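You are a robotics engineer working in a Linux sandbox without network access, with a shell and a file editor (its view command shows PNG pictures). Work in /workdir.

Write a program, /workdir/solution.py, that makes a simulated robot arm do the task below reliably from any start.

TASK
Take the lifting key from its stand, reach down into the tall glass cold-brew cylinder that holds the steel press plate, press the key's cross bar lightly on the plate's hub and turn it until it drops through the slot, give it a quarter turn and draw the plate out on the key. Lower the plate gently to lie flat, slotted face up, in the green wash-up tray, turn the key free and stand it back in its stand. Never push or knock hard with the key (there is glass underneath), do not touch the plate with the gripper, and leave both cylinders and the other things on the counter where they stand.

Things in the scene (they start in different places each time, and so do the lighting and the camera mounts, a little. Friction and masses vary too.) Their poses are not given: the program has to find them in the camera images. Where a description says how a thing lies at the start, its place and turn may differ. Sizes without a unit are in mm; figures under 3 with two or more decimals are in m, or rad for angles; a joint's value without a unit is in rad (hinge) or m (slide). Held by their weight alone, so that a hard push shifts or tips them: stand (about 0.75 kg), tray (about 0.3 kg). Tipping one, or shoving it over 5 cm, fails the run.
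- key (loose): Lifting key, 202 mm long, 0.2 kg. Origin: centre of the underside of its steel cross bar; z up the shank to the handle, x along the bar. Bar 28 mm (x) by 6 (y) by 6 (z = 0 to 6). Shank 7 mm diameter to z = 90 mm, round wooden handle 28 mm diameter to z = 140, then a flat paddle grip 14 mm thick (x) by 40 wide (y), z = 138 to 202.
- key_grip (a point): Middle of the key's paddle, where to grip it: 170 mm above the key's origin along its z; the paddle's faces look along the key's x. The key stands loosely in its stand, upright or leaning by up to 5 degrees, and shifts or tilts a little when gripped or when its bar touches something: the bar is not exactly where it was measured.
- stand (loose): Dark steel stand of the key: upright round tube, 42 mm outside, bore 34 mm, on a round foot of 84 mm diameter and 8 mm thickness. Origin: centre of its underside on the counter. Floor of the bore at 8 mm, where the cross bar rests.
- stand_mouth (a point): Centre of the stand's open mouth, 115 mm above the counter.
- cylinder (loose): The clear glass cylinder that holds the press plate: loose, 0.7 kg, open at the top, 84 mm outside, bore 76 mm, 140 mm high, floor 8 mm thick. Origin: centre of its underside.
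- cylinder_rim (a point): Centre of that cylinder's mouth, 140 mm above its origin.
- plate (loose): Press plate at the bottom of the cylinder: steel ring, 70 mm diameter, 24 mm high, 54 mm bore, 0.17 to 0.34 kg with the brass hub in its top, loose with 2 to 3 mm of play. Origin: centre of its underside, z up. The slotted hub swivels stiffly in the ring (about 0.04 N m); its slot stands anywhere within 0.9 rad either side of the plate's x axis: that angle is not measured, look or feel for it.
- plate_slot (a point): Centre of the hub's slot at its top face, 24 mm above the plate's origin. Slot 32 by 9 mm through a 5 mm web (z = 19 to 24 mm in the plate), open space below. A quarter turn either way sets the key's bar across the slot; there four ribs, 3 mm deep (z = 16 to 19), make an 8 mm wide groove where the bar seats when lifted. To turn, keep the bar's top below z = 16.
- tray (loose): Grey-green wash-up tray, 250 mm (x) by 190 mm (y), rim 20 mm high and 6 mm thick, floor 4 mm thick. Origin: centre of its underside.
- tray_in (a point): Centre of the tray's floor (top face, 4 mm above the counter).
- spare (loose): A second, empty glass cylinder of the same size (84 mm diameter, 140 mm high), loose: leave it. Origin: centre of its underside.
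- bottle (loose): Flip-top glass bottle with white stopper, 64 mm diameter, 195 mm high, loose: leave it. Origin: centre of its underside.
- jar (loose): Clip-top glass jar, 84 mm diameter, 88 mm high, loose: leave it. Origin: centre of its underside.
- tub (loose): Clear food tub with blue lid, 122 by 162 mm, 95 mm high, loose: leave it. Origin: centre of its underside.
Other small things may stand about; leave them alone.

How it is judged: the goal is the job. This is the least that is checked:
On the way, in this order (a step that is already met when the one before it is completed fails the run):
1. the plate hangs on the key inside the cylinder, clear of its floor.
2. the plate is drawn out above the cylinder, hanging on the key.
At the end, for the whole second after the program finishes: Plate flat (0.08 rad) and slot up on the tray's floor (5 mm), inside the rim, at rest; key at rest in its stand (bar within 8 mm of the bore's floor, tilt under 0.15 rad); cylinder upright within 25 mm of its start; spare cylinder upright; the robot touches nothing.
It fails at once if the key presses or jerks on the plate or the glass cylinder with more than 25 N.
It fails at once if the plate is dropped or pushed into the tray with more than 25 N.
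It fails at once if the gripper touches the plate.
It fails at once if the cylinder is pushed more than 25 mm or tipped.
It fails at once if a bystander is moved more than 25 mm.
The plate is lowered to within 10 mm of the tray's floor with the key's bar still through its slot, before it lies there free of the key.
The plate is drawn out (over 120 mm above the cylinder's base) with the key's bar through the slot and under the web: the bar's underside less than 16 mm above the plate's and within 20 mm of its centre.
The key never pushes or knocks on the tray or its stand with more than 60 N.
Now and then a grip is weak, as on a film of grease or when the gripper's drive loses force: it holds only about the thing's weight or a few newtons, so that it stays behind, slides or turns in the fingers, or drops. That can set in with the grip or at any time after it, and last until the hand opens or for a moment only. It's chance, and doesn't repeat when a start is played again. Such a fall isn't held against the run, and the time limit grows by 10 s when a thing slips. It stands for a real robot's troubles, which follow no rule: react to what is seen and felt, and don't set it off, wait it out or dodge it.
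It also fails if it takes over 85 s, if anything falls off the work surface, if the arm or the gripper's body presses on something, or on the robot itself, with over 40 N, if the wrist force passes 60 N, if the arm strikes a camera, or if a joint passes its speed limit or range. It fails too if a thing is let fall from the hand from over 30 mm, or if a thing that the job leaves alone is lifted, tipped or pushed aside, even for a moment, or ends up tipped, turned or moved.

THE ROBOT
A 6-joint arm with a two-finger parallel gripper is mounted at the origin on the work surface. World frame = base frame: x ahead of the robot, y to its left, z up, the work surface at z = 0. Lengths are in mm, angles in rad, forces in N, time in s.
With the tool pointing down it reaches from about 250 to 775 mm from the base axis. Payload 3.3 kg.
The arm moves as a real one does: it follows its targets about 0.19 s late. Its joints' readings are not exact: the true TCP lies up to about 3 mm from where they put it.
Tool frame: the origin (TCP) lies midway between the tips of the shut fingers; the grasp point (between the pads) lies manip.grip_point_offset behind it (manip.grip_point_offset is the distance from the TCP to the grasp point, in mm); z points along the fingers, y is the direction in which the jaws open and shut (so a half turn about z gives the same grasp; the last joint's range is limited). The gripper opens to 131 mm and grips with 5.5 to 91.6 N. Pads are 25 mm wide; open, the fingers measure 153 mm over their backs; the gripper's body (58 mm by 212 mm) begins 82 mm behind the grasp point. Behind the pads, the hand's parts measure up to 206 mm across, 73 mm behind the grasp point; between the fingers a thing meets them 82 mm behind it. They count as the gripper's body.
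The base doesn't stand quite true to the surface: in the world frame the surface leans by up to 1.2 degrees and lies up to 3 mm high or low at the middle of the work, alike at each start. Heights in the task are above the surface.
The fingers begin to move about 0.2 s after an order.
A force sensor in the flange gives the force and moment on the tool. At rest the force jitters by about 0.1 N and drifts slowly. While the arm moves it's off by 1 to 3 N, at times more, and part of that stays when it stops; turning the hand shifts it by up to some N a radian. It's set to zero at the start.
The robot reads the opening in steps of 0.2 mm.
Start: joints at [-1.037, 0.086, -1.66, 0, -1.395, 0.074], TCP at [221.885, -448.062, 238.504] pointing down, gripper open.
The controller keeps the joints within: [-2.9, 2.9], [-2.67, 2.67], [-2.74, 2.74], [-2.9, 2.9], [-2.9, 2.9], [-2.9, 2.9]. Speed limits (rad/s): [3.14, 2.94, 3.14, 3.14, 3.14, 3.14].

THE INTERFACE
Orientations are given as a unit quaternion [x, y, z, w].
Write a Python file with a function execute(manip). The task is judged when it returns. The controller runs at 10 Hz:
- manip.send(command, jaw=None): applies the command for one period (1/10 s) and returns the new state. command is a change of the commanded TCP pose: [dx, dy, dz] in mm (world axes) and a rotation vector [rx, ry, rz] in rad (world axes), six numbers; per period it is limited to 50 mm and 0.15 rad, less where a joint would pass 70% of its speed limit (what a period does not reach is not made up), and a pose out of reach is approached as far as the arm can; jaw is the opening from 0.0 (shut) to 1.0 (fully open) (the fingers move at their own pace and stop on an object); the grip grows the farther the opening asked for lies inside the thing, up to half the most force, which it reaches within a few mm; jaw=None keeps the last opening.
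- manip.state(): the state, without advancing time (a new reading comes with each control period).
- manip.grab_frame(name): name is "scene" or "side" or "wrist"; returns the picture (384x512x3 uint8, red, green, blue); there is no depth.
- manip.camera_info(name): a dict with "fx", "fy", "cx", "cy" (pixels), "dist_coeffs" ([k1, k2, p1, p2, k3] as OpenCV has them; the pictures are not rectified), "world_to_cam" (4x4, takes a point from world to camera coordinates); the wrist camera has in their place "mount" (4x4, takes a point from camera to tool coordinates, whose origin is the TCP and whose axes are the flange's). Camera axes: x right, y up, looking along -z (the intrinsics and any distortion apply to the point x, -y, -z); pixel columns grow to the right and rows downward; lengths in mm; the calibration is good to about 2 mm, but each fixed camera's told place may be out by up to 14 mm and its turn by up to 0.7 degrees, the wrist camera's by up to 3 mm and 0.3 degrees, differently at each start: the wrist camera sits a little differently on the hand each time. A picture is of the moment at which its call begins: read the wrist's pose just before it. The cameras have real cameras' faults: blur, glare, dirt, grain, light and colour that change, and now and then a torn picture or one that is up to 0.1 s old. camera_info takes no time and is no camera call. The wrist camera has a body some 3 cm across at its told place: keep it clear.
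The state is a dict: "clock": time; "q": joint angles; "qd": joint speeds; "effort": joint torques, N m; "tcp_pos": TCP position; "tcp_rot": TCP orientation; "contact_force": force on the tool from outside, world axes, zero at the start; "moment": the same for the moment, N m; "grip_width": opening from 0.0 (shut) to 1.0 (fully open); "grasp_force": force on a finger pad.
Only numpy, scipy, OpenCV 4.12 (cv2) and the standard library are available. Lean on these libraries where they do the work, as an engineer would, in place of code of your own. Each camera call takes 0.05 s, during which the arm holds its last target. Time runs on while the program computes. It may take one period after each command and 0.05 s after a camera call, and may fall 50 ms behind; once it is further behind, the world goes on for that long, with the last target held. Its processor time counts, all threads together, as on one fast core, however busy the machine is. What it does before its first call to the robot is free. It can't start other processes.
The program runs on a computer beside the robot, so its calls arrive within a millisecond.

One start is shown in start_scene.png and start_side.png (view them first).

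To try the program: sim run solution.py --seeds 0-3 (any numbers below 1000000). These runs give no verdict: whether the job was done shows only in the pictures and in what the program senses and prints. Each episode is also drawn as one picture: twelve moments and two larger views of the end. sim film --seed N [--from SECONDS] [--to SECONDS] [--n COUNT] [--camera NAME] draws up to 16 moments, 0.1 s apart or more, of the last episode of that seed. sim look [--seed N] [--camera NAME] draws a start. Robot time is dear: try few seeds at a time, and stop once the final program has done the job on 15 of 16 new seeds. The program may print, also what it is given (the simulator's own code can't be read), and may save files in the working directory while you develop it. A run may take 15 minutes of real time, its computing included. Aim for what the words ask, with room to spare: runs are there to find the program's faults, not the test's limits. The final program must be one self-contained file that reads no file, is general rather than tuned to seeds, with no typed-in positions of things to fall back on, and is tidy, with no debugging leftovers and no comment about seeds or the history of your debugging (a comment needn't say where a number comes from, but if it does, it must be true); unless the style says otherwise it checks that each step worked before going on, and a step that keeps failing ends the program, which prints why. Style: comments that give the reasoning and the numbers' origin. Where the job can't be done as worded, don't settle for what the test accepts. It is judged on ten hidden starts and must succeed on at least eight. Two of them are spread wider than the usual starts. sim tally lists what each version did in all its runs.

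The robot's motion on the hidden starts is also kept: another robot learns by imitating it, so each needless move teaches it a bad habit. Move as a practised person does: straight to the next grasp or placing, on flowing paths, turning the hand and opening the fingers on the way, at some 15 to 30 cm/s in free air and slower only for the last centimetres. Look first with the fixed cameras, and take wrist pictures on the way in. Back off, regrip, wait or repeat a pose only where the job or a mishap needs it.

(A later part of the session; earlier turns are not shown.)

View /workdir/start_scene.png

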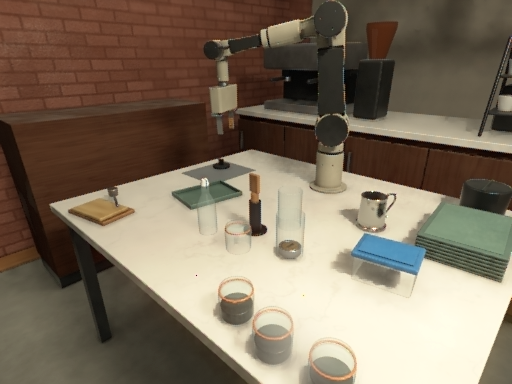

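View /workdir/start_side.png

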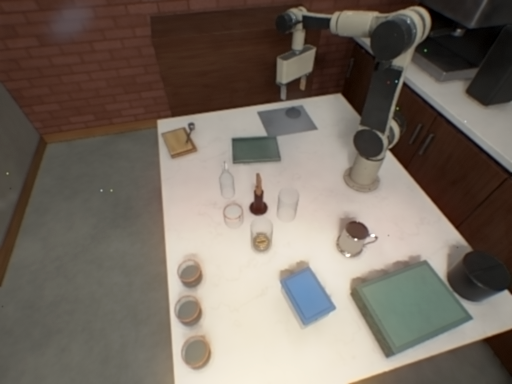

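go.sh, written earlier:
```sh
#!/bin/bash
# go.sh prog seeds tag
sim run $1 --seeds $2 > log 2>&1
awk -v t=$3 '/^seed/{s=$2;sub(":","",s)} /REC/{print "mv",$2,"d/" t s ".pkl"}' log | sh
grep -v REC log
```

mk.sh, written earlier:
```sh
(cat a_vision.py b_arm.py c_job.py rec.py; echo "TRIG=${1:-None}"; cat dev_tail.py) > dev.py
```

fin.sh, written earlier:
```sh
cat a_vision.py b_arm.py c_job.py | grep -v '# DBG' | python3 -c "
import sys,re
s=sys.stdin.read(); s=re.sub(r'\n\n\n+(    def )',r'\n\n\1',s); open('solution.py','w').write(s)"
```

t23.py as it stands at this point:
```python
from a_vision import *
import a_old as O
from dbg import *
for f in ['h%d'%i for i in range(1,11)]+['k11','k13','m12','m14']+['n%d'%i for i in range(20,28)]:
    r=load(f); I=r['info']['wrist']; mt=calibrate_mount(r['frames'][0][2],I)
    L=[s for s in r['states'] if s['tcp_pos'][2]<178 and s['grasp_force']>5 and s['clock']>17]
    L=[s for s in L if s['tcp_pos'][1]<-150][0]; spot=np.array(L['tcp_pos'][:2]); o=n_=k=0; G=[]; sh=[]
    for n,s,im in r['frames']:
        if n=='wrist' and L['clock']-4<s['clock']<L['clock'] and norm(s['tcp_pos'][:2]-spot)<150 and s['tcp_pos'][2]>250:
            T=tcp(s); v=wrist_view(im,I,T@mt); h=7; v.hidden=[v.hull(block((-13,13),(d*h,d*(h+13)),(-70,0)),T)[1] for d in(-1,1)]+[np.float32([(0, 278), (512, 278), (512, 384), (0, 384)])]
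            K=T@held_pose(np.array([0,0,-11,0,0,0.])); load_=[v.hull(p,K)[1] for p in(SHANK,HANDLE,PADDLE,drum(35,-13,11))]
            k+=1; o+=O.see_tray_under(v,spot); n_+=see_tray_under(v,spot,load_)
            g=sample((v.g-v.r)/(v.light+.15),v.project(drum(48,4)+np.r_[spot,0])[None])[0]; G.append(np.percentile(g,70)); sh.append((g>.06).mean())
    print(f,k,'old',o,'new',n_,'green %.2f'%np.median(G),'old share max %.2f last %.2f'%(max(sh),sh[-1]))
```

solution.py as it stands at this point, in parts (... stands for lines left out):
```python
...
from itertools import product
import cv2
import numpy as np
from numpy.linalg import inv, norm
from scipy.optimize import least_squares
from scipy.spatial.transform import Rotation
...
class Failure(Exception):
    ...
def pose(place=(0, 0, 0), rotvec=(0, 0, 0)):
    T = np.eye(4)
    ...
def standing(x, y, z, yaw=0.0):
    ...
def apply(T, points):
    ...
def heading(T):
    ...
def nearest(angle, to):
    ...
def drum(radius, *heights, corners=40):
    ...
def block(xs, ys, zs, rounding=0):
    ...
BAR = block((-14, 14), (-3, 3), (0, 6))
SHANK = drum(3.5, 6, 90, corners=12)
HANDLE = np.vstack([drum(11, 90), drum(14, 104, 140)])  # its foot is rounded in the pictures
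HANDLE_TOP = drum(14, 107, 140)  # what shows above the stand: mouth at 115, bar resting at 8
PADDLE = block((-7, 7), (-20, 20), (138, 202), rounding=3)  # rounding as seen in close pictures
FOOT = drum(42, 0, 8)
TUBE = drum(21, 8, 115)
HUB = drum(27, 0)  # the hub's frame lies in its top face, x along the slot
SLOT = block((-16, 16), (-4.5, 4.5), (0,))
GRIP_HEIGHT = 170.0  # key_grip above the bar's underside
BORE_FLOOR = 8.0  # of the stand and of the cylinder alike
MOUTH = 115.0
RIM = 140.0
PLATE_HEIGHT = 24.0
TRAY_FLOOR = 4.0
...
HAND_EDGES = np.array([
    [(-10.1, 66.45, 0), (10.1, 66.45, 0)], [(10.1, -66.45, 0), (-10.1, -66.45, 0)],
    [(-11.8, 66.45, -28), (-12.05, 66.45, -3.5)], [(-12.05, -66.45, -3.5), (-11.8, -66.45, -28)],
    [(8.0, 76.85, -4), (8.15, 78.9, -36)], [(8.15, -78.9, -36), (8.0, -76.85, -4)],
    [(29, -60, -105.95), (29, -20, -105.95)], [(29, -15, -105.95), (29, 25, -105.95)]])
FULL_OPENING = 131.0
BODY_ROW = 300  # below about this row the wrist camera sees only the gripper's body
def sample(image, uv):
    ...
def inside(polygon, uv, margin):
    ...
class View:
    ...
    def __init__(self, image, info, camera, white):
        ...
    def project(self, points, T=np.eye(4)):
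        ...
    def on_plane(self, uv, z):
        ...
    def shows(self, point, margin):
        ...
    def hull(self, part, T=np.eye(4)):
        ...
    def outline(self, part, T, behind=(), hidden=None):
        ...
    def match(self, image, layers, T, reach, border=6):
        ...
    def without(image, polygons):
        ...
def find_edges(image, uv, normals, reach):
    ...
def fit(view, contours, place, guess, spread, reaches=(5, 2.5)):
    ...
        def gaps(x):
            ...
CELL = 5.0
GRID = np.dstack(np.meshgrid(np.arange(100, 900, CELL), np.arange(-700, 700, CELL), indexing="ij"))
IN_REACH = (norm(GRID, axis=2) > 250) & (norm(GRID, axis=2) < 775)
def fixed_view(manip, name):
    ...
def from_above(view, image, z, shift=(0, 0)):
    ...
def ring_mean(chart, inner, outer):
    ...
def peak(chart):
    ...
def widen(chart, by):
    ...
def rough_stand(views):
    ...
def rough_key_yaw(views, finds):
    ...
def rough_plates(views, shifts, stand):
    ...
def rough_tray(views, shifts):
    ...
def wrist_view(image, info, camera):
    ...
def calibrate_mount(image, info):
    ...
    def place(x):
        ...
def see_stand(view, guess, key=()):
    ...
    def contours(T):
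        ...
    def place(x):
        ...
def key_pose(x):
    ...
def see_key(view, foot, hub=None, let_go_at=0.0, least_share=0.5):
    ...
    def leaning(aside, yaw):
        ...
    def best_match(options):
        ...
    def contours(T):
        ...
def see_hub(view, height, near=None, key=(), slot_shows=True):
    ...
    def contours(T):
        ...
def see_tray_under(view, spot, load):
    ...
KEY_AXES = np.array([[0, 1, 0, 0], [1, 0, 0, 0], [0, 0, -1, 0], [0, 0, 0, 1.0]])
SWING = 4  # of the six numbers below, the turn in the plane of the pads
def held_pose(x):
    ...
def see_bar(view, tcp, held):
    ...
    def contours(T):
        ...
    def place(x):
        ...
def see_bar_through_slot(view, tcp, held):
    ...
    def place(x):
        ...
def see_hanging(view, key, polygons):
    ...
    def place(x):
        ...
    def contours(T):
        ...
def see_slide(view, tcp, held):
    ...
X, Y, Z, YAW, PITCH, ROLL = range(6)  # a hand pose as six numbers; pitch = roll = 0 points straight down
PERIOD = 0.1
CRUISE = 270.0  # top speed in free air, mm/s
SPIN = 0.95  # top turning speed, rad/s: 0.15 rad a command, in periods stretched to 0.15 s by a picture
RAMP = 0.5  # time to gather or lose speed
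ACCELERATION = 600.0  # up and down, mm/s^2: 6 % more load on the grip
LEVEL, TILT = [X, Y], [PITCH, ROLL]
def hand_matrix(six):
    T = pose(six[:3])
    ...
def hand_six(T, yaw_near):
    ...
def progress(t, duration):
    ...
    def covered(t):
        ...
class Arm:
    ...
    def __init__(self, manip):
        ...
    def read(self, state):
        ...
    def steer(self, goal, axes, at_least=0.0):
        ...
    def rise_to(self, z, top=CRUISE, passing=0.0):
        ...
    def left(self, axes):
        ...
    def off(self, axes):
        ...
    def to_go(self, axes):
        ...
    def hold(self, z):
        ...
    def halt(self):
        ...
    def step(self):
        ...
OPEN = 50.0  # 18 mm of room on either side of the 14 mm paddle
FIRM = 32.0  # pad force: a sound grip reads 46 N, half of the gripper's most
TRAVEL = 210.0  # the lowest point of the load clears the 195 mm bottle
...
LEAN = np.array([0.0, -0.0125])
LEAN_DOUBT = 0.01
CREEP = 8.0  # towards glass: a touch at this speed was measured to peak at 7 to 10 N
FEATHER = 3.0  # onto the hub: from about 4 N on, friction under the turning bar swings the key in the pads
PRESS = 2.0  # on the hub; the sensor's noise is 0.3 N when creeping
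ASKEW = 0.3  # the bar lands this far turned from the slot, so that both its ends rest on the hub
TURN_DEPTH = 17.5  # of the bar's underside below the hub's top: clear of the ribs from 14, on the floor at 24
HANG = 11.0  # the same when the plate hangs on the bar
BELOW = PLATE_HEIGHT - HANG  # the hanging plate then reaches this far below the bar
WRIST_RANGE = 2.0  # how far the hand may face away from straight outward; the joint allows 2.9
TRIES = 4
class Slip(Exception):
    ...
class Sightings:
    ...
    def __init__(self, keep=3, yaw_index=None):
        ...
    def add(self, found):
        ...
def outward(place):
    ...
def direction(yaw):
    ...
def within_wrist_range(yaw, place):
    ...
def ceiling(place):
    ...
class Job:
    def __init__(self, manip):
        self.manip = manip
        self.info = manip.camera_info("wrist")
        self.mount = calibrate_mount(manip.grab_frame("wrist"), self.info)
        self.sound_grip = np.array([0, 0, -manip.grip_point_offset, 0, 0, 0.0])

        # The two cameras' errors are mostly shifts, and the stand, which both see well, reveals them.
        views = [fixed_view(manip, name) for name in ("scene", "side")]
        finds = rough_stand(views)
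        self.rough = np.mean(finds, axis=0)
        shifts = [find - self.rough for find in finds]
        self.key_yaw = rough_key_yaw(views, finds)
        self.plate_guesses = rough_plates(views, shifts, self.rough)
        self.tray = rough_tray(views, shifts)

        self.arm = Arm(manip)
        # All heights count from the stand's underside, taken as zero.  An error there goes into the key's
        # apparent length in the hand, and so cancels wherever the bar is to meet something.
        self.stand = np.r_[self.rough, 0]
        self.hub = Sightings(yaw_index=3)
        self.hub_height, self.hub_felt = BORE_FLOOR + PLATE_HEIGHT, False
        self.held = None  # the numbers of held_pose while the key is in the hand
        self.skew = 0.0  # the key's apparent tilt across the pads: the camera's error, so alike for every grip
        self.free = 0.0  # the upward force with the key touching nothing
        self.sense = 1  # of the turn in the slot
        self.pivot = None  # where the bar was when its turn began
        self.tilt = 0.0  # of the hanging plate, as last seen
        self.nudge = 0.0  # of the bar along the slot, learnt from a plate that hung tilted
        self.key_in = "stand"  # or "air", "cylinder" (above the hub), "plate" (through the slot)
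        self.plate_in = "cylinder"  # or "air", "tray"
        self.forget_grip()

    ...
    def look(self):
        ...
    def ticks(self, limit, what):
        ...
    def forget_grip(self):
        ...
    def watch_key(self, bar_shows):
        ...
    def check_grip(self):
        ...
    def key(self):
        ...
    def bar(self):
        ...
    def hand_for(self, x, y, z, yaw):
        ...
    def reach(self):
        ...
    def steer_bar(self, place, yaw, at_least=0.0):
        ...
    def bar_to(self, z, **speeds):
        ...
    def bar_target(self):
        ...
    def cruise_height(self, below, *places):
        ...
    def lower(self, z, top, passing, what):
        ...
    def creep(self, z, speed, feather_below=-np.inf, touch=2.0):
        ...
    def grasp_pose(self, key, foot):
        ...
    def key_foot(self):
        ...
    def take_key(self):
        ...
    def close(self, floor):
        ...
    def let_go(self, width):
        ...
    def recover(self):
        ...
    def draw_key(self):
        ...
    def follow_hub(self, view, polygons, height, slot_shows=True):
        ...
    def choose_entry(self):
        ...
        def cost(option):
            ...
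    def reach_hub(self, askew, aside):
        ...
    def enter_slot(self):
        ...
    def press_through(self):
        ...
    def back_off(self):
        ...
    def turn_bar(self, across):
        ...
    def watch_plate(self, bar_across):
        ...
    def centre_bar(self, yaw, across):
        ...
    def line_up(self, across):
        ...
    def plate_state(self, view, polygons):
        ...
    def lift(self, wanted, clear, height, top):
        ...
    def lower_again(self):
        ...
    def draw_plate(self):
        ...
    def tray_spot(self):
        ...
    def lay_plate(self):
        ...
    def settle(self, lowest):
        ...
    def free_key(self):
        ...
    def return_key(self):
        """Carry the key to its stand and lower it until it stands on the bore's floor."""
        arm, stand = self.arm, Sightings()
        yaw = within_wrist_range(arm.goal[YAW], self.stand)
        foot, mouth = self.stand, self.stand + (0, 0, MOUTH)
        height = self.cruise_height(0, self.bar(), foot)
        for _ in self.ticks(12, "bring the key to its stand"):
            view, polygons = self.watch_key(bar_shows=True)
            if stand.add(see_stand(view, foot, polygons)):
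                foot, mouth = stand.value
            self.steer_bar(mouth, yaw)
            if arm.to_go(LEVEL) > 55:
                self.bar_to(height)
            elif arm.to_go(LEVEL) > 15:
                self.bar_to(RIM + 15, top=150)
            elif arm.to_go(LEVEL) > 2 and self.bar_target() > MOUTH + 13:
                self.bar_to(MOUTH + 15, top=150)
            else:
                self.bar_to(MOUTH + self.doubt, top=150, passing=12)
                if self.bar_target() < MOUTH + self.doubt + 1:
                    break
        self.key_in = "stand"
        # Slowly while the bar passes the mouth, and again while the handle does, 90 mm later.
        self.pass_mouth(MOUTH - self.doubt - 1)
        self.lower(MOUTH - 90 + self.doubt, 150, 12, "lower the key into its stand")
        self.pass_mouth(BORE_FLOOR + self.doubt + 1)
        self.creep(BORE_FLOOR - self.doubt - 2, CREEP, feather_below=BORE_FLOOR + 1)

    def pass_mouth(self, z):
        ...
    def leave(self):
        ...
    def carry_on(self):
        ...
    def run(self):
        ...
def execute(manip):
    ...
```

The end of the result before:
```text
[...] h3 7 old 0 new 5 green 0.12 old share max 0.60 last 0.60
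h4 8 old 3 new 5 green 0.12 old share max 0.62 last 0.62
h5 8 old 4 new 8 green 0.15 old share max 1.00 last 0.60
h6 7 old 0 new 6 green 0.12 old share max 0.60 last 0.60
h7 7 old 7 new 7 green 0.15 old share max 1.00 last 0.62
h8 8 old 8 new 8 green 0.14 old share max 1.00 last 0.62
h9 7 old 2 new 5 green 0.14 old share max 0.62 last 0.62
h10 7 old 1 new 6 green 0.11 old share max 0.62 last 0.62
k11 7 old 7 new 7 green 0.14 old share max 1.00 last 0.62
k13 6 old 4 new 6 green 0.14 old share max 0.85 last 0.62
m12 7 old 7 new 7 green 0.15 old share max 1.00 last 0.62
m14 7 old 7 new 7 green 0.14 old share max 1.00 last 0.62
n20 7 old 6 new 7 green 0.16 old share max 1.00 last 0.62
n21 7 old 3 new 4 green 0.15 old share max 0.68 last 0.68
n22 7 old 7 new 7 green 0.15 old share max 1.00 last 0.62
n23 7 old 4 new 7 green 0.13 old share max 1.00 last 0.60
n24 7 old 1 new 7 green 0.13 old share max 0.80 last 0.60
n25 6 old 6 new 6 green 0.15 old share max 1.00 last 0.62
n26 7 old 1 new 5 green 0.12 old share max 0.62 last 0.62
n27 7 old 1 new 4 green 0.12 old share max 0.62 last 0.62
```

```bash
cd /workdir && sed -e "s/sh.append((g>.06).mean())/uv=v.project(drum(48,4)+np.r_[spot,0]); m=~np.any([inside(p,uv,3) for p in v.hidden+load_],0); sh.append('%.2f\/%.2f'%(m.mean(),(g[m]>.06).mean() if m.any() else 0))/" -e "s/'old share max.*/*sh)/" t23.py > t24.py; python3 t24.py 2>&1 | head -30
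sh mk.sh; sed -i -e 's/self.nudge = 0.0 /self.nudge = 2.0 /' -e 's/self.steer_bar(mouth, yaw)/self.steer_bar(mouth + (5.5, 0, 0), yaw)/' dev.py; ./go.sh dev.py 113 p
```

```text
h1 7 old 7 new 7 green 0.20 1.00/1.00 0.82/1.00 0.65/1.00 0.55/1.00 0.53/1.00 0.53/1.00 0.55/1.00
h2 8 old 6 new 8 green 0.16 0.85/1.00 0.62/1.00 0.47/1.00 0.47/1.00 0.53/1.00 0.53/1.00 0.53/1.00 0.55/1.00
h3 7 old 0 new 5 green 0.12 0.33/1.00 0.23/1.00 0.00/0.00 0.33/1.00 0.53/1.00 0.55/1.00 0.55/1.00
h4 8 old 3 new 5 green 0.12 0.12/1.00 0.12/1.00 0.00/0.00 0.40/1.00 0.53/1.00 0.57/1.00 0.55/1.00 0.55/1.00
h5 8 old 4 new 8 green 0.15 1.00/1.00 0.85/1.00 0.65/1.00 0.55/1.00 0.50/1.00 0.50/1.00 0.50/1.00 0.53/1.00
h6 7 old 0 new 6 green 0.12 0.35/1.00 0.35/1.00 0.10/1.00 0.40/1.00 0.50/1.00 0.53/1.00 0.53/1.00
h7 7 old 7 new 7 green 0.15 1.00/1.00 1.00/1.00 0.82/1.00 0.65/1.00 0.57/1.00 0.53/1.00 0.53/1.00
h8 8 old 8 new 8 green 0.14 1.00/1.00 1.00/1.00 0.78/1.00 0.62/1.00 0.55/1.00 0.53/1.00 0.53/1.00 0.53/1.00
h9 7 old 2 new 5 green 0.14 0.33/1.00 0.30/1.00 0.00/0.00 0.38/1.00 0.53/1.00 0.57/1.00 0.57/1.00
h10 7 old 1 new 6 green 0.11 0.35/1.00 0.33/1.00 0.00/0.00 0.40/1.00 0.50/1.00 0.53/1.00 0.53/1.00
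k11 7 old 7 new 7 green 0.14 1.00/1.00 0.82/1.00 0.62/1.00 0.53/1.00 0.45/1.00 0.42/1.00 0.42/1.00
k13 6 old 4 new 6 green 0.14 0.80/1.00 0.60/1.00 0.50/1.00 0.53/1.00 0.55/1.00 0.55/1.00
m12 7 old 7 new 7 green 0.15 1.00/1.00 1.00/1.00 1.00/0.95 0.78/0.94 0.72/0.93 0.68/1.00 0.65/0.96
m14 7 old 7 new 7 green 0.14 1.00/1.00 1.00/1.00 0.85/1.00 0.68/1.00 0.57/1.00 0.57/1.00 0.55/1.00
n20 7 old 6 new 7 green 0.16 1.00/1.00 0.82/1.00 0.65/1.00 0.55/1.00 0.53/1.00 0.53/1.00 0.55/1.00
n21 7 old 3 new 4 green 0.15 0.30/1.00 0.25/1.00 0.17/1.00 0.45/1.00 0.53/1.00 0.53/1.00 0.55/1.00
n22 7 old 7 new 7 green 0.15 1.00/1.00 0.85/1.00 0.68/1.00 0.57/1.00 0.57/1.00 0.57/1.00 0.60/1.00
n23 7 old 4 new 7 green 0.13 1.00/1.00 1.00/1.00 0.88/0.97 0.70/1.00 0.62/0.96 0.60/1.00 0.60/1.00
n24 7 old 1 new 7 green 0.13 0.78/1.00 0.57/1.00 0.42/1.00 0.50/1.00 0.53/1.00 0.57/1.00 0.57/1.00
n25 6 old 6 new 6 green 0.15 1.00/1.00 1.00/1.00 0.70/1.00 0.57/1.00 0.55/1.00 0.53/1.00
n26 7 old 1 new 5 green 0.12 0.38/1.00 0.28/1.00 0.23/1.00 0.33/1.00 0.50/1.00 0.53/1.00 0.55/1.00
n27 7 old 1 new 4 green 0.12 0.40/1.00 0.30/1.00 0.28/1.00 0.28/1.00 0.47/1.00 0.53/1.00 0.53/1.00
seed 113: ran (36.33 s, 0.82 s of it while the program computed)
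  peaks (forces smoothed over 0.04 s; joint_speed as a share of its limit): {'wrist_N': 6.4, 'joint_speed': 0.34}
  printed:
      4.6 stand [497.11 107.88   0.  ] key [497.42 107.94   8.     2.96 494.88 112.35] hub None
      5.1 grip 13.76 45.7
      8.9 over hub [565.34 325.63  29.28   1.35] held [ -2.46  -1.5  158.71] 9
     10.4 touch [565.5  326.22  29.21   1.35] bar [565.5  325.8   29.21] 4.0
     12.5 through [565.91 326.03  21.11]
     13.1 turn [565.57 325.99  29.21   1.37] [565.67 325.91  16.36]
     15.4 turned [565.97 323.78  29.21   1.38] [565.04 325.92   7.54] -0.22
     15.8 lined 3 0.2
     16.7    hanging [0.07 1.3 ] 27.58
     16.9    hanging [0.03 1.18] 36.77
     17.6 draw hangs
     22.3 landed 33.24 [-4.57 -4.79 -4.76 -4.39 -4.38 -4.24 -4.54 -2.39 -1.43]
     22.4 turn [ 422.47 -309.99   33.19    1.35] [ 422.6  -309.94   18.82]
     24.7 turned [ 422.72 -309.05   33.24    1.38] [ 421.27 -309.67   12.48] -1.76
     25.0 lined 2 0.58
     29.2 over stand [494.89 109.29   0.  ] [495.21 110.37 115.  ] [501.31 109.18 125.  ] 3 held [ -3.16  -1.44 158.7 ]
     29.8 false touch
     33.5 floor [501.2  110.13   7.99] 3.19
     34.8 left [497.21 107.76   8.     1.41 496.76 112.54]
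1 run
```

```bash
cd /workdir && sh mk.sh; sed -i -e 's/self.nudge = 0.0 /self.nudge = -2.2 /' -e 's/self.steer_bar(mouth, yaw)/self.steer_bar(mouth + (0, 6.5, 0), yaw)/' dev.py; ./go.sh dev.py 113 q
```

```text
seed 113: ran (58.88 s, 0.53 s of it while the program computed)
  peaks (forces smoothed over 0.04 s; joint_speed as a share of its limit): {'wrist_N': 13.14, 'joint_speed': 0.34}
  printed:
      4.3 stand [497.13 107.86   0.  ] key [497.44 107.87   8.     2.95 494.9  112.2 ] hub None
      4.8 grip 13.76 45.66
      8.5 over hub [565.41 325.81  29.28   1.35] held [ -2.7   -1.5  158.74] 9
     10.1 touch [565.45 326.38  29.28   1.35] bar [565.72 325.56  29.28] 2.16
     11.6 through [565.66 326.03  21.65]
     12.2 turn [565.59 325.95  29.28   1.37] [566.22 326.41  18.46]
     14.4 turned [565.01 324.15  29.28   1.38] [563.31 322.59   7.67] -0.22
     14.9 lined 2 0.4
     15.9    hanging [-0.67  9.12] 30.24
     16.1    hanging [-0.67  9.34] 39.08
     16.1 draw tilted
     19.2 turn [566.68 325.78  29.28   1.36] [565.01 321.86  15.79]
     19.4 turned [566.68 325.79  29.28   1.36] [565.43 322.11  14.69] -0.19
     20.3 lined 2 0.11
     21.2    hanging [0.2  3.85] 27.25
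     21.3    hanging [-0.85  6.95] 36.67
     21.5    hanging [-0.83  7.15] 45.62
     21.5 draw tilted
     24.7 turn [566.19 325.38  29.28   1.35] [565.9  324.97  16.19]
     24.9 turned [566.19 325.28  29.28   1.35] [565.93 324.98  14.58] -0.21
     25.2 lined 2 0.26
     26.1    hanging [0.06 3.11] 26.93
     26.4    hanging [0.01 3.37] 45.59
     26.5    hanging [-0.04  3.42] 54.63
     26.7    hanging [-0.11  3.49] 63.65
     26.8    hanging [-0.12  3.46] 72.7
     26.8 draw None
     30.3 turn [566.18 325.94  29.28   1.31] [566.21 324.82  16.23]
     30.5 turned [566.34 326.3   29.28   1.31] [566.49 324.98  14.97] -0.24
     31.5 lined 2 0.21
     32.6    hanging [0.02 0.8 ] 29.31
     32.7    hanging [0.01 0.82] 38.87
     33.5 draw hangs
     38.1 landed 33.35 [-4.38 -4.41 -5.09 -5.15 -4.96 -4.67 -4.49 -3.46 -1.45]
     38.3 turn [ 422.44 -309.07   33.29    1.33] [ 422.61 -309.99   18.94]
     40.5 turned [ 422.59 -307.16   33.35    1.34] [ 421.41 -307.54   12.43] -1.78
     40.8 lined 2 0.41
     45.0 over stand [494.58 109.29   0.  ] [495.05 110.45 115.  ] [495.2  115.35 125.06] 3 held [ -3.34  -1.32 158.73]
     45.6 CAUGHT [496.21 116.41 114.27]
     47.4 CAUGHT [499.02 114.5  114.1 ]
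     49.2 CAUGHT [491.7  115.48 114.14]
     50.7 CAUGHT [496.93 118.38 114.38]
     56.0 floor [495.15 112.25   7.97] 2.7
     57.3 left [497.11 107.88   8.     1.39 496.19 113.32]
1 run
```

```bash
cd /workdir && sh fin.sh && python3 -m pyflakes solution.py; awk 'length>120{print FNR}' solution.py; sed -n '/^# -* the job/,$p' solution.py | grep -n -B1 -A1 '^$' | grep -c . ; grep -Pzo '\n\n\n +\S' solution.py | wc -c; sim run solution.py --seeds 200-207 | grep -v drawn
```

```text
248
0
seed 200: ran (33.51 s, 0.11 s of it while the program computed)
  peaks (forces smoothed over 0.04 s; joint_speed as a share of its limit): {'wrist_N': 5.65, 'joint_speed': 0.34}
seed 201: ran (38.22 s, 0.12 s of it while the program computed)
  peaks (forces smoothed over 0.04 s; joint_speed as a share of its limit): {'wrist_N': 10.19, 'joint_speed': 0.34}
seed 202: ran (34.75 s, 0.15 s of it while the program computed)
  peaks (forces smoothed over 0.04 s; joint_speed as a share of its limit): {'wrist_N': 5.96, 'joint_speed': 0.33}
seed 203: ran (1.51 s, 0.06 s of it while the program computed)
  peaks (forces smoothed over 0.04 s; joint_speed as a share of its limit): {'wrist_N': 0.02, 'joint_speed': 0.0}
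  printed:
    Stopped: the tray was not found
seed 204: ran (34.92 s, 0.07 s of it while the program computed)
  peaks (forces smoothed over 0.04 s; joint_speed as a share of its limit): {'wrist_N': 7.61, 'joint_speed': 0.39}
seed 205: ran (34.85 s, 0.15 s of it while the program computed)
  peaks (forces smoothed over 0.04 s; joint_speed as a share of its limit): {'wrist_N': 6.04, 'joint_speed': 0.34}
seed 206: ran (34.23 s, 0.12 s of it while the program computed)
  peaks (forces smoothed over 0.04 s; joint_speed as a share of its limit): {'wrist_N': 6.08, 'joint_speed': 0.33}
seed 207: ran (32.42 s, 0.12 s of it while the program computed)
  peaks (forces smoothed over 0.04 s; joint_speed as a share of its limit): {'wrist_N': 5.7, 'joint_speed': 0.41}
8 run
```

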